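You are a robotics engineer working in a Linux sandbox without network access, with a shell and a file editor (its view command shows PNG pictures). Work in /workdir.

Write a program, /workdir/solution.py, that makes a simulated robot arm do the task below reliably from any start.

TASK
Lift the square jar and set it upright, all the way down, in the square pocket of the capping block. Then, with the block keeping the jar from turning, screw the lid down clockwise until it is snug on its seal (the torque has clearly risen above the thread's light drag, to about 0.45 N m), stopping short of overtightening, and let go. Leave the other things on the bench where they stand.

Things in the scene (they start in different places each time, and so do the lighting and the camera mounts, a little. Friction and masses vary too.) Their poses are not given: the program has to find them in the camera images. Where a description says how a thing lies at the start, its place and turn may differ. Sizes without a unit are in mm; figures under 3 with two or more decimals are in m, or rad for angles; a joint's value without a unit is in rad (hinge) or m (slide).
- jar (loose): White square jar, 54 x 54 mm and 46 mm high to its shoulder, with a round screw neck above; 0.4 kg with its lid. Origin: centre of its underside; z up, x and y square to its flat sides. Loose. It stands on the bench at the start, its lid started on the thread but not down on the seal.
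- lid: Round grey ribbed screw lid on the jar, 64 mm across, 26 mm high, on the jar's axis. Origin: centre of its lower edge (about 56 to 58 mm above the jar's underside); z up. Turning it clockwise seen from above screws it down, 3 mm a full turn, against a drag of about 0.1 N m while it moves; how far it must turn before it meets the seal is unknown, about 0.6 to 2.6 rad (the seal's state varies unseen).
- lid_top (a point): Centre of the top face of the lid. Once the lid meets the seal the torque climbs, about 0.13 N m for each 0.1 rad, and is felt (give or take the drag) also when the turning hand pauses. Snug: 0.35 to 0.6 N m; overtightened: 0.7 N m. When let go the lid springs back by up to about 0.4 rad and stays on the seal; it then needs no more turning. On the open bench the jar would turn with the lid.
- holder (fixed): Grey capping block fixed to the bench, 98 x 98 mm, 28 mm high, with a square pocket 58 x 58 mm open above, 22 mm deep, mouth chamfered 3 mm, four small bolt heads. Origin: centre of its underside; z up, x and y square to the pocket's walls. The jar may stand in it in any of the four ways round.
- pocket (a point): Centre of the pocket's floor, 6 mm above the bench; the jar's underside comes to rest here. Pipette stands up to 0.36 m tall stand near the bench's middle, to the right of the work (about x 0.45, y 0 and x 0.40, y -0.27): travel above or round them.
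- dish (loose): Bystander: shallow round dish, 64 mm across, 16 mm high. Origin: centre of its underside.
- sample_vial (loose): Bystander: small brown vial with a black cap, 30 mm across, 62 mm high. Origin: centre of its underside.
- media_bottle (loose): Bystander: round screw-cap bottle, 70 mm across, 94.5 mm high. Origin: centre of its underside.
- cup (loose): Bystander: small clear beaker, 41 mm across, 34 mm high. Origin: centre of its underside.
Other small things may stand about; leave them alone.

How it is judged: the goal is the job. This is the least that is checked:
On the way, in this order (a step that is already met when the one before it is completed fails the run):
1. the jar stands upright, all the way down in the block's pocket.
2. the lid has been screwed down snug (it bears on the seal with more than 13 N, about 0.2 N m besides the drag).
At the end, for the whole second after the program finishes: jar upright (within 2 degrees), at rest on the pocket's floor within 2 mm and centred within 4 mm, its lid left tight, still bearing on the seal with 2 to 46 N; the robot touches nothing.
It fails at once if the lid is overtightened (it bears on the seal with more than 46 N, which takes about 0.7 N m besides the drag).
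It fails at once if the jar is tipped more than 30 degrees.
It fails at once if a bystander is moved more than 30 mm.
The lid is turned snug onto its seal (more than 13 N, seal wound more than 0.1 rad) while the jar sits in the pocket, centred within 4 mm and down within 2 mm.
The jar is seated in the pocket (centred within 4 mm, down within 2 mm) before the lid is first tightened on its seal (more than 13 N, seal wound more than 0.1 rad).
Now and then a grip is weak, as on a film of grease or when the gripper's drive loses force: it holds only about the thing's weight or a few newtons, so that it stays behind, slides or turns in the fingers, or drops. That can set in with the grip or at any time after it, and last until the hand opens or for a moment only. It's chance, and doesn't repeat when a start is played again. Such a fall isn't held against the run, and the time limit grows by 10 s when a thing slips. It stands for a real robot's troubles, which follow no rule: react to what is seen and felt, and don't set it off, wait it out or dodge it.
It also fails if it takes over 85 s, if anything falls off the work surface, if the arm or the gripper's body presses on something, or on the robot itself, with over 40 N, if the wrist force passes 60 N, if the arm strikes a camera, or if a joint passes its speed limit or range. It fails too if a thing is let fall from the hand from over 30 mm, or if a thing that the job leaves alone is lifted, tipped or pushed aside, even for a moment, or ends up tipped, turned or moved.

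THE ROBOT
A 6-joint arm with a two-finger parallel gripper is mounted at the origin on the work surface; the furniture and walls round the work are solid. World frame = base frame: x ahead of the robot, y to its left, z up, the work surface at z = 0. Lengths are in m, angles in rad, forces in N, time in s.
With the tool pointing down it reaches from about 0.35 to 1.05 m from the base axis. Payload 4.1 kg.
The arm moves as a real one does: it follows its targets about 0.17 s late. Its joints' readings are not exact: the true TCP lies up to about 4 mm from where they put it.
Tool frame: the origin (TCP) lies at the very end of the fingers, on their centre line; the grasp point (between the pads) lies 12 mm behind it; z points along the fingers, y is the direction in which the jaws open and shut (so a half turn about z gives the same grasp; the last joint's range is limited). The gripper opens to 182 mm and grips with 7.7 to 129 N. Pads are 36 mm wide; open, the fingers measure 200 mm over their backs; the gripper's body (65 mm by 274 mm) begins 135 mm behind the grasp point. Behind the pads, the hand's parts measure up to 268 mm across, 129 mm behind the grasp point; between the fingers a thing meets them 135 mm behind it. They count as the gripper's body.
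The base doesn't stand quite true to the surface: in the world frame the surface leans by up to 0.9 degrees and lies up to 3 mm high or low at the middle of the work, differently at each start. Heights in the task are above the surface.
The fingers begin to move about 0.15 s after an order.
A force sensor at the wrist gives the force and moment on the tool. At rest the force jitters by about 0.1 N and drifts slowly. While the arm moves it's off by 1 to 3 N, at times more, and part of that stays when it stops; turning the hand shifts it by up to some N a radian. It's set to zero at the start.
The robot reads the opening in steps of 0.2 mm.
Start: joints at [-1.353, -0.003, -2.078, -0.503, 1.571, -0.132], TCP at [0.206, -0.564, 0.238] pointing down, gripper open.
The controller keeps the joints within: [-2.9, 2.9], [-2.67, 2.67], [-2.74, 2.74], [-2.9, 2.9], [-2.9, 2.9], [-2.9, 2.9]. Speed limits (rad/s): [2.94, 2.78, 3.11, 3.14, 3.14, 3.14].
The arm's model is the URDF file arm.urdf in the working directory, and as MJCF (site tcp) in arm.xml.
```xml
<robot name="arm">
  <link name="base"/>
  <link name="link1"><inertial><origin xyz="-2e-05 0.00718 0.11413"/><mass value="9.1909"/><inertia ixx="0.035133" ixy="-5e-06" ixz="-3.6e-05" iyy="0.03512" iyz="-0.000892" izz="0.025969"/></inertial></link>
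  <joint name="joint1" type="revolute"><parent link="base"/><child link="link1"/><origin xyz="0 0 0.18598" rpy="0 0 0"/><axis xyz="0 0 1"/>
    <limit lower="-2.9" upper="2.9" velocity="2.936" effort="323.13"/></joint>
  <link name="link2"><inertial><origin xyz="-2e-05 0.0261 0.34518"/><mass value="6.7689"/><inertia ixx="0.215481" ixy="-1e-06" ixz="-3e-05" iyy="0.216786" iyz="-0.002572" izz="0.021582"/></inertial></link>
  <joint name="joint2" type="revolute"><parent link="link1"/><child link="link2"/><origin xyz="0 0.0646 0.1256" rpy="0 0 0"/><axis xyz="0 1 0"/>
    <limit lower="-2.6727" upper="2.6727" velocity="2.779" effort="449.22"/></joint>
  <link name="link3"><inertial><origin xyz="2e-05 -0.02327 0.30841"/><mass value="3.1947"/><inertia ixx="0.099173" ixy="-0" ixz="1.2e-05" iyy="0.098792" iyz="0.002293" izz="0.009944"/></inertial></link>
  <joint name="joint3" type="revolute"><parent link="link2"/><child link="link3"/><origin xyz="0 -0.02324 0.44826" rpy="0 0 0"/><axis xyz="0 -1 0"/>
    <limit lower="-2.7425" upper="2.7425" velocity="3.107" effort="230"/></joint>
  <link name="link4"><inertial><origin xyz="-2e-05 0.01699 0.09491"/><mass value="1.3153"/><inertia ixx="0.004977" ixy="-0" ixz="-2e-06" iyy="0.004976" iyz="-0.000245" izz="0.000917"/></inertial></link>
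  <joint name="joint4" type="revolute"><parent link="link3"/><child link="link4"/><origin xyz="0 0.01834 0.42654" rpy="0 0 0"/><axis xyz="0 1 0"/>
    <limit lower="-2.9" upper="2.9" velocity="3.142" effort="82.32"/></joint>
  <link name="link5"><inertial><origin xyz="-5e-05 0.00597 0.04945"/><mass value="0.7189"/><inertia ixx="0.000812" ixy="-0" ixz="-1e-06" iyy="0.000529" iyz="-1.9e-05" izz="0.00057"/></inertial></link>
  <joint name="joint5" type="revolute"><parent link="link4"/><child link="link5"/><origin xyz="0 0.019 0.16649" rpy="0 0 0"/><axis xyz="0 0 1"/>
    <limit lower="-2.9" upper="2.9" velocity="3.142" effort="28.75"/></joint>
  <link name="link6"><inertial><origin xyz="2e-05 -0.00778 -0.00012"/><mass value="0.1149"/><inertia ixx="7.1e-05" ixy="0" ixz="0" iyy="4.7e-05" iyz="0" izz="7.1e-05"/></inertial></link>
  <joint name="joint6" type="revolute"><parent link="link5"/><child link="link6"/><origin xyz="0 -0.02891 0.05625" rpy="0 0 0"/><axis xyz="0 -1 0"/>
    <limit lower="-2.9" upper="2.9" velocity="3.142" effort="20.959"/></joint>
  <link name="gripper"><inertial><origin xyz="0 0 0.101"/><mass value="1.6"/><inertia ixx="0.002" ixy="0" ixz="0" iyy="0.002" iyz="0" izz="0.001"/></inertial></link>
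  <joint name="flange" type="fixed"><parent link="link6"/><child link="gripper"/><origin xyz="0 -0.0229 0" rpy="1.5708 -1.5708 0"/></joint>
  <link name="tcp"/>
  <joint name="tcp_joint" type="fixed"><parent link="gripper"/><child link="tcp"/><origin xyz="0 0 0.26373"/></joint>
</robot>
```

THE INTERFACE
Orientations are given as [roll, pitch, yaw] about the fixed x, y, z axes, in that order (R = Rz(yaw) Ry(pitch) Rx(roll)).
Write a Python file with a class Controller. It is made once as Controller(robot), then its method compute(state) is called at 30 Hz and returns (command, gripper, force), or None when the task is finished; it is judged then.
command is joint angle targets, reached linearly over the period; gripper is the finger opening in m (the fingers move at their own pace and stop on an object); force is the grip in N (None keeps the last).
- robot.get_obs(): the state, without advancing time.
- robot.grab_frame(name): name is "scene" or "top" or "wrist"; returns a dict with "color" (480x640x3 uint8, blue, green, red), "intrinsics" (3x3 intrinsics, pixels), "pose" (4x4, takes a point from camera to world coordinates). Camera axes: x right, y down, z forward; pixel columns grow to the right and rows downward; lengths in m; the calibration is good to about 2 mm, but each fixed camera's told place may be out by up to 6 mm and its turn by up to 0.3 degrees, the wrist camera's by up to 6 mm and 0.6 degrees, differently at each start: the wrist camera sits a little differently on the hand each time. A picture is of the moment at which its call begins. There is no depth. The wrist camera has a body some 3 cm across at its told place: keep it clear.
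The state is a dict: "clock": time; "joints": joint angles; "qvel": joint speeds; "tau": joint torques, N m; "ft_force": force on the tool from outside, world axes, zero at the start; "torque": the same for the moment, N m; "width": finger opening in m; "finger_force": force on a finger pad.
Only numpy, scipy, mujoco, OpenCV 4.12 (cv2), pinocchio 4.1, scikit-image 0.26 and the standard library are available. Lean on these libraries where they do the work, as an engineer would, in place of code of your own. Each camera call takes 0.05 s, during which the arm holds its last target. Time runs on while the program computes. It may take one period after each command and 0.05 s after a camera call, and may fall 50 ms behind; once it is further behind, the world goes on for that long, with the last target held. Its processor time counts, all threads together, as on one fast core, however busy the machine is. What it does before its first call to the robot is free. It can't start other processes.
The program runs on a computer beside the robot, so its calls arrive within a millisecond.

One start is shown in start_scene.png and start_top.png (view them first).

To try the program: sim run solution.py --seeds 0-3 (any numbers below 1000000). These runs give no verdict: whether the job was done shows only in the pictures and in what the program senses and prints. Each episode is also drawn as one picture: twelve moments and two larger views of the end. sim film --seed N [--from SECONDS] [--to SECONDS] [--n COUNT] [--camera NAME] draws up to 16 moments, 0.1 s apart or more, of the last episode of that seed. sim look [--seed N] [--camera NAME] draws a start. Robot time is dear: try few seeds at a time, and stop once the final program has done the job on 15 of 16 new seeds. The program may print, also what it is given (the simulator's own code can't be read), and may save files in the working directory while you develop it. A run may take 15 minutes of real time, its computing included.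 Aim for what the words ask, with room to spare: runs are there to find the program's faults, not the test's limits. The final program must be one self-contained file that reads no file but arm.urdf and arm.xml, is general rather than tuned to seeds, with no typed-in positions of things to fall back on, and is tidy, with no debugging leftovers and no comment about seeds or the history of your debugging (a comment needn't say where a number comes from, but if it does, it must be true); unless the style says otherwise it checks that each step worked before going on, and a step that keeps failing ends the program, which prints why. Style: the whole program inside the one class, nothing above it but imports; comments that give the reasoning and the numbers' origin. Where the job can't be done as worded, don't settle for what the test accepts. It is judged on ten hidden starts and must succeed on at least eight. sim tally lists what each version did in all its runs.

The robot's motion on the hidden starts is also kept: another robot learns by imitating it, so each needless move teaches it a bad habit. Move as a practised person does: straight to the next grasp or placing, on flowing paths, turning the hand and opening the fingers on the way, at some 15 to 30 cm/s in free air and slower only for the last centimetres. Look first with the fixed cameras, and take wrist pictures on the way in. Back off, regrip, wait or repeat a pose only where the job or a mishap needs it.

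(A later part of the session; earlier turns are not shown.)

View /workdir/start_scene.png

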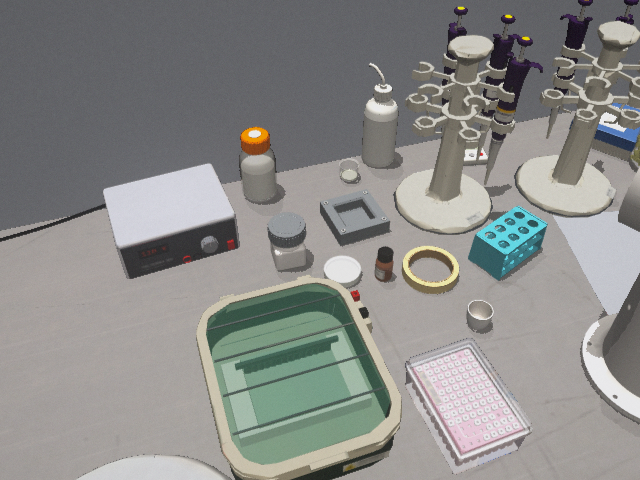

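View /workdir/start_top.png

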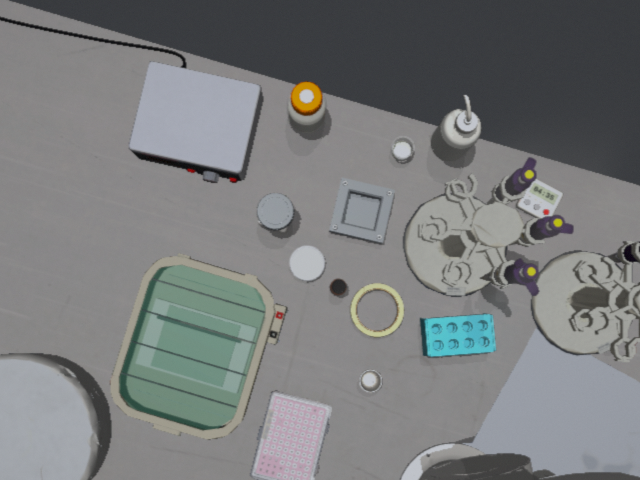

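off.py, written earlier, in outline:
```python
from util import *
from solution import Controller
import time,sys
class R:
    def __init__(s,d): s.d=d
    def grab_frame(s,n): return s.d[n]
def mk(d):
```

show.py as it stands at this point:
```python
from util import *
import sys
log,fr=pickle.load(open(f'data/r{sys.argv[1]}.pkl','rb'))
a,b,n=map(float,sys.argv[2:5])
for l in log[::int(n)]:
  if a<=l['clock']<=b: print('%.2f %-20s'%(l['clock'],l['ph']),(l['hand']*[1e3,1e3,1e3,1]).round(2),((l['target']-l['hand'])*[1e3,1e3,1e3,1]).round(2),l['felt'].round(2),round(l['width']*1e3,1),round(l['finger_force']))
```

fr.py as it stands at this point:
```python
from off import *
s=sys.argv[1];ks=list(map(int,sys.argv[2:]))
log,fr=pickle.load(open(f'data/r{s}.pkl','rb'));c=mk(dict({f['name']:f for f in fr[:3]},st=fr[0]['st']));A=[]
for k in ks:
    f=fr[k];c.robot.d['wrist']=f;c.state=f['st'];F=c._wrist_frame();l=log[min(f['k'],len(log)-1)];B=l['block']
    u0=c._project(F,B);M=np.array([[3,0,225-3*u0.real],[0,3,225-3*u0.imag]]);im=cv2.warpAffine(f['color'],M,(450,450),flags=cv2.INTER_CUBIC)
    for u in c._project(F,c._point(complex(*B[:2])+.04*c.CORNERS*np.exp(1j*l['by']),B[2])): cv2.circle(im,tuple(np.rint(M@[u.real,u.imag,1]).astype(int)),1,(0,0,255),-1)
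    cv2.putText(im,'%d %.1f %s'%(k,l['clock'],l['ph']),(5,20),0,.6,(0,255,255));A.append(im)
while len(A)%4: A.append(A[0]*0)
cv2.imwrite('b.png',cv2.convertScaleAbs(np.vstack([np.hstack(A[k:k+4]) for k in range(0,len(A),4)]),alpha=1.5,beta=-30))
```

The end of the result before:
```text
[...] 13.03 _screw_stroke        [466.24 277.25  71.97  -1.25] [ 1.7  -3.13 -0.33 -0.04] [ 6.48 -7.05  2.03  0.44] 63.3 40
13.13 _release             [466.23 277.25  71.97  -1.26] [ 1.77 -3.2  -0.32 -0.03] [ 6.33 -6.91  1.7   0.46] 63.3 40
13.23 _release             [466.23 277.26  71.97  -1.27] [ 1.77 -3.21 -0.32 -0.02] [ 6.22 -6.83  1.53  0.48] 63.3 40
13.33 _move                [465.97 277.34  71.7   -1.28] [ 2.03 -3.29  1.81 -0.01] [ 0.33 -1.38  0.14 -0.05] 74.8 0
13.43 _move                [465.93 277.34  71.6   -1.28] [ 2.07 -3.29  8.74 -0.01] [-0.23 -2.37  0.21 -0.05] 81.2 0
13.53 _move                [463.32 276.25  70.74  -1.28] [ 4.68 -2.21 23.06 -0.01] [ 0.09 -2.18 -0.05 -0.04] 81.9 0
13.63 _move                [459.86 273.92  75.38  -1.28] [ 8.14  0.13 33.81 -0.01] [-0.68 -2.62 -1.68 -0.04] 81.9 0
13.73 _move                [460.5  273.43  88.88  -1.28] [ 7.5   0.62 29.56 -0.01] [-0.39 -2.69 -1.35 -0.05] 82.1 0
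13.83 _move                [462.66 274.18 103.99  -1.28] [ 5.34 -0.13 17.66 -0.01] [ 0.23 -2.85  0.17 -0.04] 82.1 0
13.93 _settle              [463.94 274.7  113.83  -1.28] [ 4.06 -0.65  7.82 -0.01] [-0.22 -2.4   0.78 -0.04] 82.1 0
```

```bash
cd /workdir; cat > held.py <<'E'
from off import *
A=[]
for s in sys.argv[1:]:
    log,fr=pickle.load(open(f'data/r{s}.pkl','rb'));c=mk(dict({f['name']:f for f in fr[:3]},st=fr[0]['st']));R_=[]
    fs=[f for f in fr if log[min(f['k'],len(log)-1)]['ph'].startswith('_carry')][:4];l0=log[fs[0]['k']];tih=l0['jy']-l0['hand'][3]
    for f in fs:
        c.robot.d['wrist']=f;c.state=f['st'];F=c._wrist_frame();l=log[f['k']];H=F['hand']
        L=H[:3]+np.r_[c._turned(l['held'][:2],H[3]),l['held'][2]];y=tih+H[3];r=c._find_rim(F,L,.008)
        v=c._yaw_evidence(F,L);print(s,round(l['clock'],2),'model %.1f seen %d (%.0f) block %.1f'%(np.degrees(y)%90,v.argmax(),v.max(),np.degrees(l['by'])%90),l['held'],l['block'],r and ((r[0]-L)[:2],round(r[1],3)))
        M=np.array([[3.5,0,230-3.5*318],[0,3.5,230-3.5*262]]);im=cv2.warpAffine(f['color'],M,(460,400),flags=cv2.INTER_CUBIC)
        e=np.outer(1j**np.arange(4),1+1j*np.linspace(-1,1,9)).ravel()
        for u in c._project(F,c._point(complex(*L[:2])+.027*e*np.exp(1j*y),L[2]-.078)): cv2.circle(im,tuple(np.rint(M@[u.real,u.imag,1]).astype(int)),1,(0,0,255),-1)
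        R_.append(im)
    A.append(np.hstack(R_+[R_[0]*0]*(4-len(R_))))
cv2.imwrite('b.png',cv2.convertScaleAbs(np.vstack(A),alpha=1.6,beta=-30))
E
python3 held.py 0 1 2 3; python3 show.py 3 7.5 10 3;python3 show.py 2 8 10.5 3; python3 show.py 0 8.6 10.5 3
```

View /workdir/b.png

```text
0 6.03 model 6.0 seen 6 (35) block 70.2 [-0.0003 -0.0004  0.0217] [0.5933 0.1995 0.0332] (array([ 0.0001, -0.0001]), np.float64(1.011))
0 6.48 model 6.0 seen 4 (32) block 70.2 [-0.0003 -0.0004  0.0217] [0.5933 0.1995 0.0332] (array([-0.    ,  0.0002]), np.float64(1.009))
0 7.8 model 58.8 seen 61 (30) block 69.8 [-0.0003 -0.0004  0.0189] [0.5964 0.1982 0.0334] (array([-0.0009, -0.0001]), np.float64(1.015))
0 8.32 model 69.4 seen 71 (31) block 69.5 [-0.0003 -0.0004  0.0189] [0.5968 0.1981 0.0329] (array([-0.001 , -0.0002]), np.float64(1.013))
1 5.7 model 51.0 seen 53 (33) block 17.6 [ 0.0003 -0.0001  0.0216] [0.4712 0.2742 0.0335] (array([-0.,  0.]), np.float64(0.981))
1 6.15 model 51.0 seen 56 (26) block 17.6 [ 0.0003 -0.0001  0.0216] [0.4712 0.2742 0.0335] (array([0.0014, 0.0004]), np.float64(1.007))
1 6.87 model 84.2 seen 85 (30) block 17.7 [ 0.0003 -0.0001  0.0216] [0.4679 0.2768 0.0323] (array([-0.,  0.]), np.float64(0.982))
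1 7.35 model 12.8 seen 15 (29) block 17.8 [ 0.0003 -0.0001  0.0216] [0.4671 0.2769 0.0305] (array([ 0.    , -0.0001]), np.float64(0.984))
2 6.42 model 14.0 seen 14 (25) block 73.2 [-0.0001 -0.0002  0.0217] [0.5019 0.1759 0.0296] (array([-0.0001, -0.0002]), np.float64(1.001))
2 6.87 model 14.0 seen 15 (30) block 73.2 [-0.0001 -0.0002  0.0217] [0.5019 0.1759 0.0296] (array([0.0002, 0.0001]), np.float64(0.997))
2 7.48 model 85.9 seen 86 (37) block 73.4 [-0.0001 -0.0002  0.0217] [0.5018 0.1742 0.0309] (array([-0.0003, -0.0002]), np.float64(0.999))
2 7.9 model 75.9 seen 74 (35) block 73.5 [-0.0001 -0.0002  0.0217] [0.5028 0.1736 0.0303] (array([-0.0004,  0.0001]), np.float64(0.994))
3 5.67 model 41.0 seen 38 (36) block 9.1 [-0.0023 -0.0001  0.0216] [0.4913 0.2811 0.0279] (array([ 0.0001, -0.0001]), np.float64(0.997))
3 6.12 model 41.0 seen 41 (53) block 9.1 [-0.0023 -0.0001  0.0216] [0.4913 0.2811 0.0279] (array([0.0004, 0.    ]), np.float64(1.002))
3 6.77 model 72.2 seen 68 (35) block 9.1 [-0.0023 -0.0001  0.0216] [0.4913 0.2811 0.0279] (array([0.0001, 0.0003]), np.float64(0.996))
3 7.22 model 2.1 seen 88 (34) block 9.4 [-0.0023 -0.0001  0.0216] [0.4906 0.2828 0.026 ] (array([0.0001, 0.0004]), np.float64(0.999))
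7.50 _carry               [494.56 281.89 105.98   1.23] [ -3.06   2.53 -10.1    0.03] [ 0.04 -0.46 -4.02  0.  ] 63.5 40
7.60 _carry               [493.45 283.97 102.83   1.25] [ -2.11   0.77 -10.43   0.01] [ 0.13 -0.4  -3.43 -0.  ] 63.5 40
7.70 _seat                [491.98 284.49  97.06   1.25] [-0.77  0.57 -7.39  0.  ] [-0.27 -0.39 -4.18  0.01] 63.5 40
7.80 _seat                [491.14 284.63  92.26   1.26] [ 0.06  0.42 -4.59  0.  ] [-0.36 -0.83 -4.56 -0.01] 63.5 40
7.90 _seat                [491.   284.8   89.3    1.26] [ 0.2   0.25 -3.64  0.  ] [-0.26 -0.72 -4.35 -0.01] 63.5 40
8.00 _seat                [491.6  285.18  87.8    1.26] [-0.4  -0.13 -3.9   0.  ] [-1.79 -0.07  0.86 -0.02] 63.5 40
8.10 _seat                [493.13 285.92  87.48   1.26] [-2.03 -0.87 -2.95  0.  ] [-4.8  -0.49 14.81 -0.06] 63.5 40
8.20 _seat                [493.98 286.34  87.43   1.26] [-3.09 -1.28 -1.9   0.  ] [-7.51 -1.51 25.38 -0.05] 63.5 40
8.30 _seat                [493.99 286.36  87.44   1.26] [-3.22 -1.26 -0.91  0.  ] [-7.13 -2.04 25.11 -0.04] 63.5 40
8.40 _seat                [493.98 286.37  87.44   1.26] [-3.4  -1.17  0.09  0.  ] [-6.58 -2.46 24.84 -0.05] 63.5 40
8.50 _seat                [493.96 286.4   87.45   1.26] [-3.67 -1.09  1.09  0.01] [-5.78 -2.94 24.35 -0.09] 63.5 40
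8.60 _seat                [493.69 286.29  87.62   1.26] [-3.7  -0.97  1.91  0.01] [-1.37 -3.22 10.02 -0.07] 63.5 40
8.70 _seat                [492.75 286.08  87.74   1.27] [-3.04 -0.85  1.21  0.01] [ 1.17 -0.84  2.29  0.02] 63.5 40
8.80 _seat                [491.37 285.75  88.04   1.27] [-1.83 -0.67 -0.5   0.01] [ 0.52 -0.31 -0.79  0.  ] 63.5 40
8.90 _seat                [490.22 285.41  87.82   1.28] [-0.68 -0.33 -1.91  0.  ] [0.38 0.03 0.6  0.03] 63.5 40
9.00 _seat                [489.93 285.37  87.64   1.28] [-0.39 -0.29 -1.86  0.  ] [0.61 1.4  7.53 0.03] 63.5 40
9.10 _seat                [489.82 285.35  87.57   1.28] [-0.28 -0.27 -1.02  0.  ] [0.77 1.93 9.84 0.03] 63.5 40
9.20 _seat                [489.81 285.36  87.57   1.28] [-0.41 -0.62 -0.02  0.  ] [ 0.67  1.78 10.4   0.02] 63.5 40
9.30 _seat                [489.8  285.35  87.56   1.28] [-0.33 -1.04  0.99 -0.  ] [ 0.15  1.57 10.53  0.  ] 63.5 40
9.40 _seat                [489.84 285.3   87.82   1.28] [-0.04 -1.37  1.21 -0.01] [0.57 0.2  5.22 0.02] 63.5 40
9.50 _seat                [489.38 285.16  88.12   1.28] [ 0.58 -1.31 -0.79 -0.01] [ 0.04 -0.54 -2.46  0.  ] 63.5 40
9.60 _seat                [489.   285.    88.02   1.28] [ 0.96 -1.15 -2.53 -0.01] [ 0.34 -0.14 -0.73  0.01] 63.5 40
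9.70 _seat                [488.88 284.96  87.94   1.28] [ 1.08 -1.11 -3.93 -0.01] [0.44 0.44 0.6  0.02] 63.5 40
9.80 _seat                [489.23 285.15  87.72   1.28] [ 0.73 -1.3  -4.15 -0.  ] [-1.47  1.41  6.72  0.03] 63.5 40
9.90 _seat                [490.18 285.57  87.38   1.28] [-0.35 -1.73 -2.81 -0.  ] [-6.07  1.04 20.34 -0.03] 63.5 40
10.00 _seat                [490.39 285.65  87.38   1.28] [-0.22 -1.9  -1.81 -0.01] [-7.42  0.18 25.37 -0.04] 63.5 40
8.05 _carry               [502.53 177.79 106.92   2.  ] [-0.68 -3.58 -5.93 -0.01] [-0.24 -0.1  -3.52  0.  ] 63.5 40
8.15 _carry               [503.06 175.52 106.49   1.99] [-0.94 -1.53 -9.08 -0.  ] [-0.19  0.12 -3.37 -0.  ] 63.5 40
8.25 _carry               [503.63 174.68 104.07   1.99] [-1.1  -0.99 -9.45  0.  ] [-0.06  0.17 -2.86  0.  ] 63.5 40
8.35 _seat                [503.01 174.19  99.2    1.99] [-0.48 -0.51 -6.59  0.  ] [-0.13  0.36 -3.63  0.  ] 63.5 40
8.45 _seat                [502.53 173.87  95.08   1.99] [ 0.   -0.18 -4.47  0.  ] [ 0.29  0.05 -4.02 -0.01] 63.5 40
8.55 _seat                [502.5  173.78  92.49   1.99] [ 0.03 -0.1  -3.87  0.  ] [ 0.18  0.1  -3.89 -0.01] 63.5 40
8.65 _seat                [502.63 173.78  90.53   1.99] [-0.09 -0.09 -3.91  0.  ] [-0.02  0.04 -3.92  0.  ] 63.5 40
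8.75 _seat                [502.65 173.76  88.56   1.99] [-0.12 -0.08 -3.94  0.  ] [ 0.1   0.24 -3.85  0.  ] 63.5 40
8.85 _seat                [503.81 173.69  87.54   1.99] [-1.38 -0.09 -2.85  0.  ] [-6.84 -6.12 15.05 -0.  ] 63.5 40
8.95 _seat                [504.83 174.01  86.96   1.99] [-2.56 -0.53 -0.26  0.  ] [-4.24 -1.73 15.45 -0.02] 63.5 40
9.05 _seat                [504.93 174.01  86.94   1.99] [-2.82 -0.53  1.75  0.  ] [-7.24 -1.07 22.35  0.09] 63.5 40
9.15 _seat                [504.96 174.1   87.17   1.99] [-2.97 -0.52  3.52  0.  ] [-5.86  0.24 17.43  0.09] 63.5 40
9.25 _seat                [504.11 173.85  87.76   1.99] [-2.17 -0.1   3.41  0.01] [ 0.    1.85  3.47 -0.02] 63.5 40
9.35 _seat                [502.2  173.45  88.26   1.99] [-0.34  0.41  1.45  0.01] [ 0.33  0.2  -1.71 -0.  ] 63.5 40
9.45 _seat                [501.94 173.42  89.1    1.99] [-0.08  0.43 -1.39  0.  ] [-0.28  0.33 -3.43  0.01] 63.5 40
9.55 _seat                [501.92 173.41  89.08   1.99] [-0.06  0.44 -3.37  0.  ] [-0.2   0.2  -3.79 -0.  ] 63.5 40
9.65 _seat                [501.89 173.41  88.85   1.99] [-0.03  0.44 -5.14  0.  ] [-0.3   0.05 -3.62 -0.  ] 63.5 40
9.75 _seat                [502.51 173.44  87.51   2.  ] [-0.65  0.41 -5.9   0.  ] [-1.56 -1.19  1.44  0.01] 63.5 40
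9.85 _seat                [501.98 173.41  84.45   2.  ] [-0.14  0.44 -5.9   0.  ] [-0.71 -0.18 -3.93 -0.01] 63.5 40
9.95 _seat                [501.73 173.37  81.35   2.  ] [ 0.11  0.48 -6.8   0.  ] [-0.25 -0.01 -3.97 -0.  ] 63.5 40
10.05 _seat                [501.94 173.41  78.03   2.  ] [-0.1   0.44 -6.37  0.  ] [-0.19  0.14 -3.12 -0.01] 63.5 40
10.15 _seat                [501.72 173.37  74.11   2.  ] [ 0.12  0.48 -3.94  0.  ] [-0.01  0.05 -3.91 -0.01] 63.5 40
10.25 _seat                [501.42 173.32  71.1    2.  ] [ 0.42  0.53 -1.84  0.  ] [-0.2  -0.06 -4.02 -0.  ] 63.5 40
10.35 _seat                [501.58 173.35  69.73   2.  ] [ 0.26  0.51 -1.36  0.  ] [-0.03  0.22 -4.08  0.01] 63.5 40
10.45 _seat                [501.94 173.41  69.14   2.  ] [-0.1   0.44 -1.67  0.  ] [-0.13  0.3  -3.65 -0.01] 63.5 40
8.67 _seat                [595.   199.69 100.98   0.3 ] [ 1.92 -1.13 -3.65 -0.  ] [-2.01 -2.33 -3.77  0.02] 63.5 40
8.77 _seat                [596.21 199.12  98.91   0.3 ] [ 0.69 -0.59 -3.59 -0.  ] [-1.85 -1.99 -3.52  0.01] 63.5 40
8.87 _seat                [597.32 198.96  97.51   0.3 ] [-0.43 -0.44 -4.18 -0.  ] [-2.11 -1.82 -3.68  0.02] 63.5 40
8.97 _seat                [598.31 199.    96.28   0.3 ] [-1.46 -0.5  -4.95 -0.  ] [-2.39 -2.07 -3.33  0.01] 63.5 40
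9.07 _seat                [599.19 199.11  94.97   0.3 ] [-2.37 -0.64 -5.65 -0.  ] [-2.33 -2.24 -3.17  0.02] 63.5 40
9.17 _seat                [600.02 199.25  93.59   0.3 ] [-3.23 -0.79 -6.27 -0.  ] [-2.24 -2.   -3.39  0.01] 63.5 40
9.27 _seat                [600.61 199.34  92.03   0.3 ] [-3.84 -0.9  -8.04 -0.  ] [-1.86 -1.92 -3.15  0.02] 63.5 40
9.37 _seat                [601.85 199.54  91.25   0.3 ] [-5.28 -1.21 -6.41 -0.  ] [-9.41 -4.77 23.16  0.05] 63.5 40
9.47 _seat                [603.32 199.84  91.23   0.3 ] [-7.18 -1.61 -4.38 -0.  ] [-13.22  -3.93  38.45   0.05] 63.5 40
9.57 _seat                [603.35 199.85  91.25   0.3 ] [-7.6  -1.69 -2.4  -0.  ] [-13.18  -3.87  38.26   0.04] 63.5 40
9.67 _seat                [603.32 199.85  91.34   0.3 ] [-7.97 -1.66 -0.49  0.  ] [-12.46  -3.69  35.22   0.05] 63.5 40
9.77 _seat                [602.35 199.56  91.45   0.3 ] [-7.25 -1.26  1.39  0.01] [-2.36 -2.72 12.19  0.03] 63.5 40
9.87 _seat                [600.36 199.24  91.53   0.3 ] [-5.45 -0.85  1.07  0.01] [-0.38 -1.62  2.58 -0.01] 63.5 40
9.97 _seat                [597.85 198.74  91.61   0.3 ] [-3.03 -0.34 -2.02  0.01] [-1.93 -1.76 -1.09  0.  ] 63.5 40
10.07 _seat                [596.34 198.42  91.11   0.31] [-1.54 -0.05 -5.19  0.  ] [-1.35 -2.08 -0.11 -0.  ] 63.5 40
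10.17 _seat                [595.98 198.36  90.83   0.31] [-1.18  0.   -5.39  0.  ] [ 1.59 -1.33  6.74  0.  ] 63.5 40
10.27 _seat                [596.55 198.47  90.48   0.31] [-1.74 -0.1  -4.17  0.  ] [ 1.15 -1.65  8.77  0.01] 63.5 40
10.37 _seat                [596.86 198.54  90.29   0.31] [-2.24 -0.21 -1.99  0.01] [ 1.44 -1.81 11.61 -0.01] 63.5 40
10.47 _seat                [596.86 198.54  90.3    0.31] [-2.51 -0.42  0.01  0.01] [ 1.39 -1.6  11.67 -0.  ] 63.5 40
```

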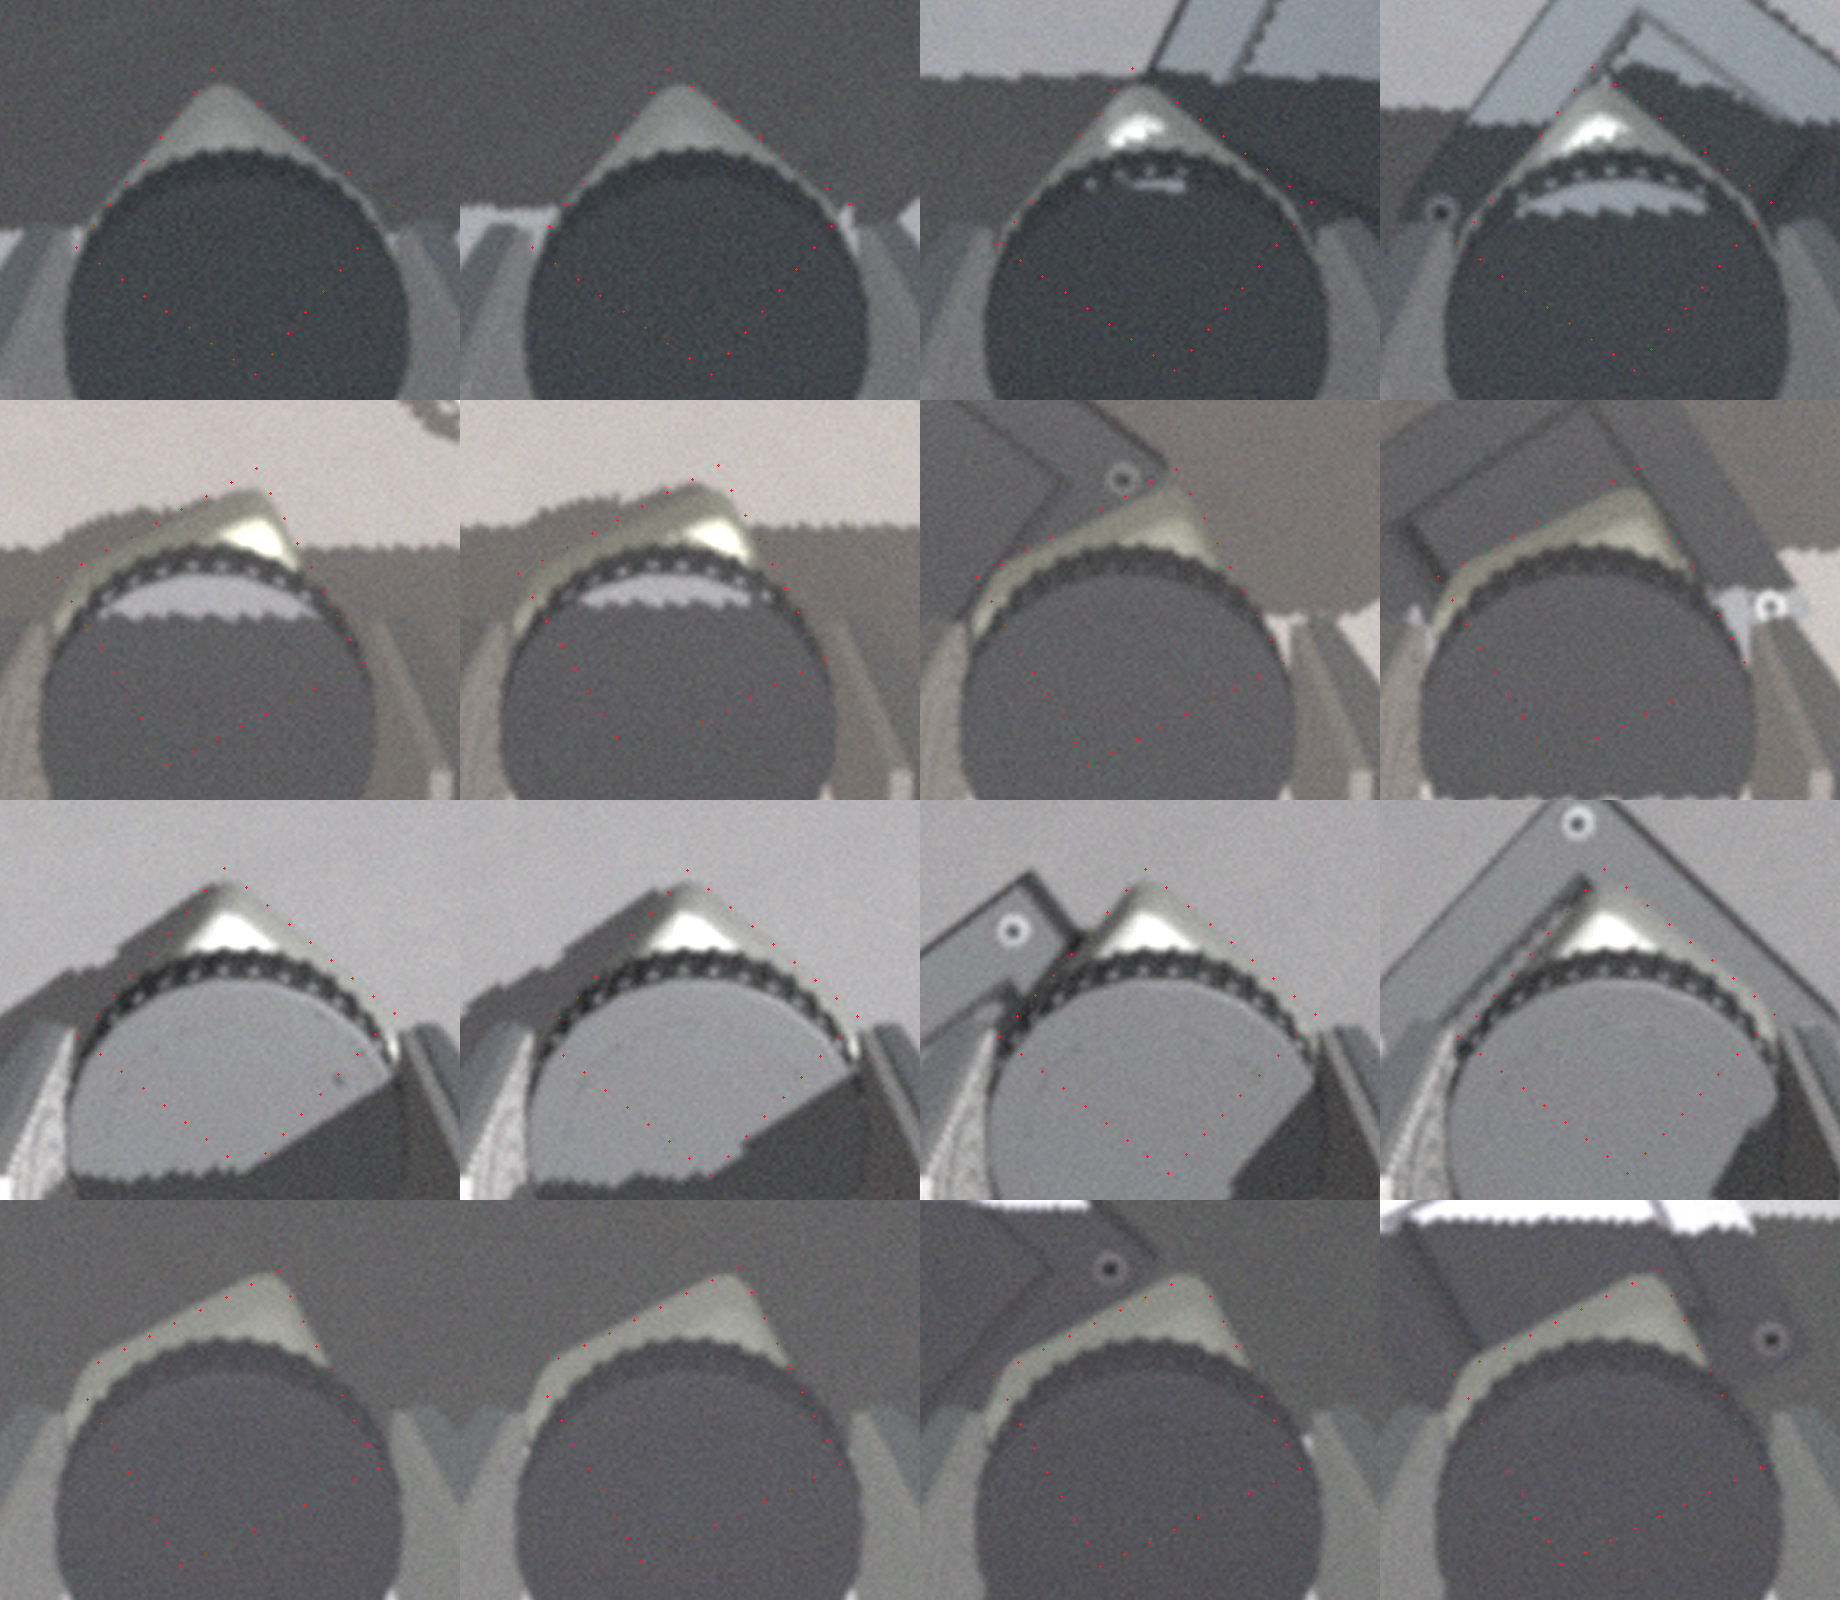

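```bash
cd /workdir; cat > jt.py <<'E'
from off import *
c=Controller(None)
s,a,b,n=sys.argv[1],*map(float,sys.argv[2:5]);c.lean=float(sys.argv[5]) if len(sys.argv)>5 else 0
log,fr=pickle.load(open(f'data/r{s}.pkl','rb'));c.q=log[0]['joints'];l0=None
for k,l in enumerate(log):
    c.q=c._ik(l['target'])
    if a<=l['clock']<=b and k%n==0:
        l0=l0 or l;c.data.qpos[:]=l['joints'];c.data.qvel[:]=0;mujoco_=__import__('mujoco');mujoco_.mj_forward(c.model,c.data)
        F=l['ft_force']-l0['ft_force'];M=l['torque']-l0['torque'];h=-.3247
        p=np.array([(h*F[0]-M[1]),(M[0]+h*F[1])])/F[2] if F[2]>6 else np.zeros(2)
        print('%.2f'%l['clock'],(c.q[:4]*1e3).round(1),'err',((c.q-l['joints'])*1e3)[:5].round(1),'tau',(l['tau']-c.data.qfrc_bias)[:4].round(1),'Fz %.0f'%F[2],(c._turned(p,-l['by'])*1e3).round())
E
python3 jt.py 0 8.2 10.6 2 .04; echo; python3 jt.py 3 7.7 14 4; echo; python3 jt.py 1 4.6 6.5 2; python3 fr.py 3 3 4 5 8 9 10 13 14
```

View /workdir/b.png

```text
8.22 [  200.9   264.1 -2186.8  -919.3] err [-22.5  16.3 -23.2 -78.   -8.3] tau [-30.3  26.9  19.2   4. ] Fz 0 [0. 0.]
8.28 [  200.4   270.1 -2188.1  -926.6] err [-16.7  18.5 -26.8 -85.3  -8.3] tau [-31.6  31.6  19.7   0.9] Fz -0 [0. 0.]
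8.40 [  200.3   275.3 -2189.3  -933. ] err [ -7.7  13.9 -31.3 -91.3  -8.3] tau [-29.1  21.8  20.1  -7.6] Fz -1 [0. 0.]
8.47 [  200.1   279.8 -2190.1  -938.4] err [ -3.9  12.6 -33.3 -91.8  -8.3] tau [-28.6  20.7  20.1  -7.1] Fz -1 [0. 0.]
8.53 [  199.8   284.6 -2190.5  -943.5] err [ -1.5  12.3 -34.5 -90.7  -8.3] tau [-28.9  23.   19.3  -6.7] Fz -1 [0. 0.]
8.60 [  199.7   287.4 -2191.4  -947.2] err [  0.4  10.4 -35.5 -88.5  -8.3] tau [-29.5  24.1  19.7  -6.8] Fz -1 [0. 0.]
8.67 [  199.7   290.3 -2192.2  -950.9] err [  1.8   8.7 -36.4 -86.7  -8.3] tau [-29.4  21.4  18.8  -6.8] Fz -1 [0. 0.]
8.73 [  199.7   293.2 -2193.1  -954.6] err [  2.7   7.5 -37.2 -85.7  -8.3] tau [-29.5  20.3  16.8  -6.7] Fz -0 [0. 0.]
8.80 [  199.7   296.  -2193.9  -958.3] err [  3.3   7.  -38.  -85.   -8.3] tau [-29.7  21.4  14.1  -6.7] Fz -1 [0. 0.]
8.87 [  199.7   298.9 -2194.7  -962. ] err [  3.6   7.  -38.8 -84.7  -8.3] tau [-29.9  22.6  10.6  -6.8] Fz -1 [0. 0.]
8.93 [  199.6   301.8 -2195.5  -965.7] err [  3.8   7.2 -39.6 -84.5  -8.3] tau [-30.   23.4   6.4  -6.8] Fz -0 [0. 0.]
9.00 [  199.6   304.7 -2196.3  -969.4] err [  3.9   7.4 -40.4 -84.4  -8.3] tau [-30.   23.7   1.5  -6.8] Fz -0 [0. 0.]
9.07 [  199.6   307.6 -2197.1  -973.1] err [  3.9   7.6 -41.2 -84.4  -8.3] tau [-30.2  23.7  -4.3  -6.7] Fz -0 [0. 0.]
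9.13 [  199.6   310.5 -2197.9  -976.8] err [  3.9   7.7 -42.  -84.4  -8.3] tau [-30.2  23.6 -10.8  -6.8] Fz -0 [0. 0.]
9.20 [  199.6   313.5 -2198.6  -980.5] err [  4.    7.9 -42.8 -84.4  -8.3] tau [-30.2  23.7 -18.1  -6.8] Fz -1 [0. 0.]
9.27 [  199.6   319.4 -2200.1  -987.9] err [  4.   11.  -43.8 -87.9  -8.3] tau [-30.1  24.2 -20.8  -6.3] Fz 0 [0. 0.]
9.33 [  199.5   318.8 -2200.2  -987.4] err [  4.    8.1 -42.5 -81.2  -8.2] tau [-29.5  38.  -22.9  -2.6] Fz 27 [16. -6.]
9.40 [  199.4   315.4 -2200.2  -984. ] err [  3.9   2.5 -42.  -70.8  -8.3] tau [-30.2  39.2 -27.   -0.4] Fz 39 [ 11. -10.]
9.47 [  199.4   311.9 -2200.3  -980.6] err [  3.9  -2.3 -42.2 -64.   -8.3] tau [-30.4  35.6 -28.    0.6] Fz 43 [11. -8.]
9.53 [  199.4   308.5 -2200.3  -977.2] err [  3.9  -5.7 -42.1 -60.5  -8.3] tau [-30.5  20.  -28.3   1.5] Fz 41 [10. -9.]
9.60 [  199.5   305.1 -2200.1  -973.7] err [  4.   -9.1 -42.  -57.   -8.3] tau [-30.6  -0.1 -28.5   4.3] Fz 41 [10. -9.]
9.67 [  199.6   301.8 -2200.   -970.2] err [  4.1 -12.2 -41.8 -53.6  -8.3] tau [-30.4 -12.1 -28.1   7.7] Fz 32 [12. -9.]
9.73 [  199.8   298.6 -2199.7  -966.7] err [  4.3 -14.4 -41.  -51.4  -8.2] tau [-30.1 -21.1 -24.1   8.6] Fz 16 [13.  8.]
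9.80 [  200.    296.  -2199.2  -963.6] err [  4.4 -15.2 -39.9 -51.7  -8.3] tau [-29.4 -24.  -22.2   7.8] Fz 8 [10. 17.]
9.87 [  200.1   297.3 -2199.9  -965.7] err [  4.6 -11.5 -40.  -58.7  -8.3] tau [-28.5 -28.5 -20.2   6.8] Fz 4 [0. 0.]
9.93 [  200.1   301.2 -2201.1  -970.8] err [  4.6  -4.7 -40.2 -69.5  -8.3] tau [-27.6 -24.1 -19.5   5.6] Fz 2 [0. 0.]
10.00 [  200.1   306.8 -2202.6  -977.8] err [  4.6   3.1 -40.1 -79.5  -8.3] tau [-26.9 -16.8 -18.2   4.9] Fz 0 [0. 0.]
10.07 [  200.1   312.  -2203.8  -984.2] err [  4.6   8.8 -39.9 -85.9  -8.3] tau [-26.1  -5.1 -19.4   2.4] Fz 6 [0. 0.]
10.13 [  200.1   313.4 -2204.2  -985.9] err [  4.6  10.2 -39.4 -87.5  -8.3] tau [-25.6  24.6 -24.3  -3.2] Fz 12 [-11.  35.]
10.20 [  200.1   312.6 -2204.   -985. ] err [  4.6   9.1 -38.4 -83.9  -8.3] tau [-25.5  35.5 -23.3  -3.6] Fz 10 [-6. 40.]
10.27 [  200.1   311.1 -2203.6  -983.2] err [  4.6   6.4 -37.3 -78.2  -8.3] tau [-25.6  29.1 -23.7  -2.1] Fz 13 [-2. 34.]
10.33 [  200.1   308.  -2203.2  -979.6] err [  4.6   2.4 -36.7 -72.9  -8.3] tau [-25.6  26.3 -24.4  -2. ] Fz 15 [-5. 41.]
10.40 [  200.    304.7 -2203.   -976.1] err [  4.5  -0.9 -36.5 -69.3  -8.3] tau [-25.6  15.6 -23.3  -0.6] Fz 15 [-2. 36.]
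10.47 [  199.8   301.4 -2202.8  -972.5] err [  4.3  -4.2 -36.3 -65.8  -8.3] tau [-25.7  -2.4 -22.2   2. ] Fz 15 [-8. 40.]
10.53 [  199.5   298.1 -2202.5  -969. ] err [  4.   -7.5 -36.  -62.2  -8.3] tau [-26.4 -21.9 -21.3   5.6] Fz 15 [-4. 39.]
10.60 [  199.1   295.5 -2202.1  -966.1] err [  3.6  -9.5 -35.6 -59.8  -8.2] tau [-27.5 -27.8 -20.3   7.6] Fz 7 [-8. 64.]

7.80 [  386.8   206.3 -2315.2  -950.7] err [  0.7  11.7  -2.9 -15.2  -0. ] tau [ 29.9  16.  -16.   -7. ] Fz 0 [0. 0.]
7.93 [  386.8   212.9 -2316.9  -959. ] err [  0.2   9.3  -2.5 -12.6  -0. ] tau [ 30.1  20.1 -16.7  -6.9] Fz 0 [0. 0.]
8.07 [  386.8   214.8 -2317.5  -961.5] err [ 0.   5.5 -2.5 -4.1 -0.1] tau [ 28.7  30.  -22.2  -3.8] Fz 19 [ 10. -25.]
8.20 [  387.    211.1 -2317.2  -957.5] err [-0.  -1.2 -2.2  6.8 -0.1] tau [ 28.6  29.3 -23.7  -1.7] Fz 30 [  8. -15.]
8.33 [  387.2   207.6 -2316.6  -953.4] err [ 0.2 -4.7 -1.7 10.9 -0. ] tau [ 29.1   9.  -23.2   0.6] Fz 29 [  6. -15.]
8.47 [  387.7   204.  -2316.2  -949.4] err [ 0.5 -8.3 -1.3 14.9  0.1] tau [ 29.8 -13.4 -21.5   5. ] Fz 29 [  7. -14.]
8.60 [  388.1   200.1 -2316.2  -945.5] err [  0.8 -11.3  -1.1  17.6   0.2] tau [ 31.3 -23.7 -20.5   7.1] Fz 10 [ -0. -24.]
8.73 [  388.    201.7 -2317.8  -948.7] err [ 0.4 -6.6 -2.7  7.8  0.1] tau [ 30.6 -26.3 -22.4   6.4] Fz 5 [0. 0.]
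8.87 [  388.    207.  -2319.5  -955.7] err [-0.   2.1 -2.5 -3.3  0. ] tau [ 29.8 -18.7 -18.8   5.6] Fz 4 [0. 0.]
9.00 [  388.    208.5 -2319.9  -957.5] err [-0.2  3.8 -1.8 -5.  -0.1] tau [ 29.2   2.7 -23.6   0.3] Fz 13 [  1. -37.]
9.13 [  387.9   205.5 -2319.4  -954.2] err [-0.3  0.9 -1.2 -1.6 -0.1] tau [ 29.2   5.3 -24.3  -2.2] Fz 15 [  4. -36.]
9.27 [  387.    201.7 -2319.3  -950.2] err [-1.2 -3.  -1.   2.4 -0.1] tau [ 27.9 -14.1 -23.6   0.1] Fz 15 [  8. -35.]
9.40 [  385.9   199.8 -2318.6  -947.6] err [-2.3 -4.3 -0.2  4.9  0.1] tau [ 23.6 -25.9 -22.6   4.3] Fz 5 [0. 0.]
9.53 [  385.6   205.8 -2319.9  -955. ] err [-2.5  3.7 -0.5 -4.1  0. ] tau [ 15.8 -20.1 -17.4   5.5] Fz 3 [0. 0.]
9.67 [  385.6   211.3 -2321.3  -961.9] err [ -2.6   9.3  -1.6 -11.   -0. ] tau [  9.8  12.6 -19.8   0.2] Fz 5 [0. 0.]
9.80 [  385.6   213.5 -2321.9  -964.6] err [ -2.6  10.3  -1.6 -10.8  -0.1] tau [  4.9  33.6 -21.9  -4.1] Fz 13 [  8. -32.]
9.93 [  385.5   210.1 -2321.2  -960.5] err [-2.7  3.9 -0.8 -0.3 -0.2] tau [  5.   29.1 -23.5  -1.4] Fz 31 [ 10. -16.]
10.07 [  385.3   207.6 -2319.2  -956. ] err [-2.9  1.3  1.2  4.3 -0.1] tau [  4.   14.1 -21.1   0.9] Fz 29 [  6. -19.]
10.20 [  386.1   205.6 -2316.5  -951.3] err [-2.1 -0.7  3.8  9.   0.1] tau [  4.3  -1.3 -14.8   5.6] Fz 27 [  7. -16.]
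10.33 [  387.6   203.3 -2314.2  -946.8] err [-0.6 -3.   6.1 13.5  0.1] tau [  8.4 -14.3  -6.4  10.9] Fz 26 [  7. -13.]
10.47 [  389.5   200.  -2313.4  -942.7] err [ 1.4 -5.   6.8 14.5  0.1] tau [ 16.1 -13.9   0.3  11.1] Fz 22 [  4. -24.]
10.60 [  390.8   195.5 -2314.2  -938.9] err [ 2.7 -7.1  6.1 12.5  0.1] tau [ 24.4 -18.6   2.7   9.3] Fz 15 [  3. -33.]
10.73 [  390.9   192.5 -2317.1  -938.8] err [ 2.7 -7.1  3.4  6.5  0.1] tau [ 29.9 -25.4   1.2   6.9] Fz 6 [-16. -57.]
10.87 [  390.6   197.3 -2319.4  -946. ] err [ 2.5  1.4  1.2 -5.7 -0. ] tau [ 34.9 -22.8   2.1   4.5] Fz 0 [0. 0.]
11.00 [  390.6   204.  -2321.2  -954.4] err [  1.9   8.5  -0.6 -14.1  -0. ] tau [31.8  1.5  0.9 -2.3] Fz 0 [0. 0.]
11.13 [  390.6   210.6 -2322.9  -962.7] err [  0.1  14.3  -2.3 -17.9  -0. ] tau [29.  33.6 -3.2 -6.8] Fz 0 [0. 0.]
11.27 [  390.6   217.2 -2324.5  -971. ] err [ -0.3  13.4  -4.  -14.7  -0.1] tau [ 29.4  25.7 -10.1  -6.2] Fz 8 [ 29. -49.]
11.40 [  390.8   214.6 -2324.5  -968.4] err [-0.5  4.1 -4.3  1.8 -0.2] tau [ 27.6  34.4 -15.3   0.4] Fz 44 [  5. -14.]
11.53 [  390.7   210.1 -2325.4  -964.7] err [-0.6 -1.5 -5.1  7.8  0. ] tau [ 28.9  25.9 -16.2   0.9] Fz 36 [  2. -13.]
11.67 [  388.6   204.4 -2327.7  -961.3] err [-2.8 -7.2 -7.4 11.1  0. ] tau [ 26.   -4.8 -20.2   4.3] Fz 36 [  2. -10.]
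11.80 [  385.8   200.5 -2327.6  -957.3] err [ -5.6 -10.1  -7.   14.7   0.1] tau [ 15.4 -23.6 -23.1   7.1] Fz 8 [ -4. -53.]
11.93 [  383.6   203.2 -2325.5  -957.9] err [-7.7 -4.5 -3.3  9.9  0. ] tau [ -0.4 -23.  -21.1   7. ] Fz 8 [-40. -53.]
12.07 [  383.2   207.3 -2321.6  -958.1] err [-8.2  1.7  1.3  5.5  0. ] tau [-17.8 -12.7 -18.9   7.2] Fz 12 [  5. -25.]
12.20 [  384.9   209.1 -2317.   -955.2] err [-6.4  3.5  5.9  8.3  0. ] tau [-17.3   8.7  -6.2   7.7] Fz 12 [  6. -29.]
12.33 [  388.2   208.3 -2314.   -951.5] err [-3.1  2.8  8.8 11.4  0. ] tau [-7.6 18.6  7.4  9.1] Fz 20 [ -1. -17.]
12.47 [  391.8   204.4 -2314.   -947.6] err [ 0.4 -1.1  7.7 12.9  0. ] tau [8.2 9.5 9.5 9.4] Fz 22 [  5. -16.]
12.60 [  394.    198.2 -2317.1  -944.5] err [ 2.7 -7.2  3.1 12.5  0.1] tau [ 23.5 -17.6   6.8  10.3] Fz 24 [  2. -18.]
12.73 [  393.7   191.4 -2321.8  -942.4] err [  2.4 -11.6  -1.6   9.5   0.1] tau [ 31.2 -26.3  -2.4   7. ] Fz 7 [  1. -55.]
12.87 [  393.2   195.6 -2324.7  -949.5] err [ 1.8 -2.  -4.3 -4.1 -0. ] tau [ 32.8 -25.2 -13.7   4.4] Fz -0 [0. 0.]
13.00 [  393.2   202.3 -2326.4  -957.9] err [  1.8   7.2  -5.8 -12.5   0. ] tau [ 37.   -6.9 -20.8  -0.9] Fz 0 [0. 0.]
13.13 [  393.2   209.  -2328.1  -966.3] err [  0.7  13.6  -3.5 -18.4  -0. ] tau [ 29.5  32.3 -15.7  -7.3] Fz 1 [0. 0.]
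13.27 [  393.2   214.4 -2329.5  -973.1] err [ -0.5  12.9  -2.8 -12.4  -0.2] tau [ 28.2  30.6 -19.6  -4.2] Fz 21 [ 20. -13.]
13.40 [  393.5   210.4 -2329.5  -969.1] err [-0.7  3.5 -3.   3.9 -0.2] tau [ 27.8  35.  -23.8   0.8] Fz 48 [ 3. -9.]
13.53 [  392.2   204.4 -2332.3  -965.9] err [-2.1 -2.8 -5.8  8.  -0.1] tau [ 28.5  20.  -25.    1.9] Fz 46 [ 2. -9.]
13.67 [  388.1   198.2 -2335.3  -962.7] err [-6.1 -8.8 -8.7 11.2  0.1] tau [ 18.7 -13.2 -33.    5. ] Fz 38 [-5. -8.]
13.80 [  383.5   195.5 -2333.4  -958.2] err [-10.8  -8.1  -3.3  15.5   0.1] tau [ -1.  -16.5 -25.1   8.9] Fz 16 [ -1. -21.]
13.93 [  381.    196.8 -2327.7  -953.7] err [-13.3  -3.8   4.2  16.    0.1] tau [-20.4 -17.4 -18.3   7.8] Fz 12 [ -5. -35.]

4.63 [  133.    164.2 -2315.8  -909.1] err [  3.4  59.3 -24.6 -80.6  -0. ] tau [ 29.9  -1.9 -13.   -7. ] Fz 0 [0. 0.]
4.70 [  133.    181.5 -2320.3  -931. ] err [  3.3  58.6 -22.3 -77.1  -0. ] tau [ 29.7  26.4 -17.1  -6.9] Fz 1 [0. 0.]
4.77 [  132.9   196.4 -2323.9  -949.5] err [  3.3  57.  -20.4 -70.5  -0. ] tau [ 29.4  34.6 -19.   -6.2] Fz 2 [0. 0.]
4.83 [  132.9   209.2 -2326.7  -965.2] err [  3.3  52.8 -18.3 -63.   -0. ] tau [ 29.2  29.6 -18.5  -6.2] Fz 2 [0. 0.]
4.90 [  132.9   220.2 -2329.1  -978.6] err [  3.2  47.4 -16.2 -55.9  -0. ] tau [ 29.9  27.2 -18.9  -6.6] Fz 2 [0. 0.]
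4.97 [  132.9   229.7 -2331.1  -989.9] err [  3.2  41.3 -13.8 -47.3  -0. ] tau [ 33.9  27.6 -19.5  -6.1] Fz 2 [0. 0.]
5.03 [  132.8   237.7 -2332.7  -999.7] err [  3.2  34.7 -10.9 -39.5  -0. ] tau [ 37.8  23.4 -18.2  -6.1] Fz 2 [0. 0.]
5.10 [  132.8   244.6 -2334.1 -1007.9] err [  2.5  28.5  -8.2 -33.1  -0. ] tau [ 31.1  20.2 -17.1  -6.2] Fz 1 [0. 0.]
5.17 [  132.8   250.  -2335.1 -1014.3] err [  1.3  22.7  -6.1 -27.1  -0. ] tau [ 29.1  19.3 -16.9  -6.1] Fz 2 [0. 0.]
5.23 [  132.8   252.8 -2335.7 -1017.7] err [  0.5  16.4  -4.2 -20.   -0. ] tau [ 29.2  19.1 -17.1  -6.1] Fz 1 [0. 0.]
5.30 [  132.8   255.7 -2336.2 -1021. ] err [  0.1  12.1  -3.1 -15.1  -0. ] tau [ 29.2  17.  -17.1  -6. ] Fz 2 [0. 0.]
5.37 [  132.8   257.1 -2336.4 -1022.7] err [ -0.1   8.3  -2.1 -10.7  -0. ] tau [ 29.5  19.1 -17.4  -6. ] Fz 2 [0. 0.]
5.43 [  132.8   257.1 -2336.4 -1022.7] err [-0.1  4.7 -1.3 -6.  -0. ] tau [ 29.6  20.3 -17.6  -5.9] Fz 2 [0. 0.]
5.50 [  132.8   257.1 -2336.4 -1022.7] err [-0.1  2.3 -0.8 -3.  -0. ] tau [ 29.5  19.2 -17.4  -5.7] Fz 2 [0. 0.]
5.57 [  132.8   257.1 -2336.4 -1022.7] err [-0.1  1.1 -0.4 -1.5 -0. ] tau [ 29.3  20.8 -17.5  -5.9] Fz 2 [0. 0.]
5.63 [  132.8   257.1 -2336.4 -1022.7] err [-0.2  0.7 -0.3 -0.7 -0.2] tau [ 29.1  23.  -17.7  -5.8] Fz 4 [0. 0.]
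5.70 [  132.8   254.3 -2335.9 -1019.4] err [-0.2 -2.1  0.3  2.9 -0. ] tau [ 28.9  24.5 -17.7  -5.8] Fz 2 [0. 0.]
5.82 [  132.8   247.8 -2334.6 -1011.6] err [-0.2 -8.7  1.7 11.  -0. ] tau [ 28.6  19.  -17.4  -5.1] Fz 3 [0. 0.]
5.88 [  132.8   232.  -2331.2  -992.4] err [ -0.2 -24.5   5.1  30.2  -0. ] tau [ 28.5 -10.6 -14.9  -0.8] Fz 3 [0. 0.]
5.95 [  132.8   208.6 -2325.7  -963.5] err [ -0.1 -47.2  10.6  58.   -0. ] tau [ 28.3 -59.5  -7.9   7. ] Fz -3 [0. 0.]
6.02 [  133.8   179.4 -2318.2  -926.9] err [  0.8 -69.1  18.1  80.5  -0. ] tau [ 28.1 -79.7   6.2   5.8] Fz -4 [0. 0.]
6.08 [  140.3   155.4 -2313.9  -898.5] err [  7.4 -76.5  22.5  85.6  -0. ] tau [ 30.1 -71.8  26.    5.7] Fz -4 [0. 0.]
6.15 [  153.5   137.6 -2313.8  -880.5] err [ 20.2 -70.6  20.8  75.5   0. ] tau [ 39.6 -48.9  28.2   5.1] Fz -4 [0. 0.]
6.27 [  170.1   127.4 -2317.3  -873.9] err [ 30.1 -39.2   9.4  40.5   0. ] tau [37.5 -1.5 18.5  5.9] Fz -0 [0. 0.]
6.33 [  187.1   122.5 -2322.2  -873.9] err [ 40.3 -28.3   1.5  24.9   0. ] tau [ 46.5 -12.4  13.6   5.3] Fz -2 [0. 0.]
6.40 [  204.4   118.5 -2326.9  -874.6] err [ 46.5 -20.6  -3.5  13.5   0. ] tau [ 46.  -14.5   7.    4.5] Fz -2 [0. 0.]
6.47 [  221.8   114.9 -2331.2  -875.3] err [ 49.6 -16.   -7.8   7.3   0. ] tau [ 42.8 -17.3  -6.4   4.7] Fz -3 [0. 0.]
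```

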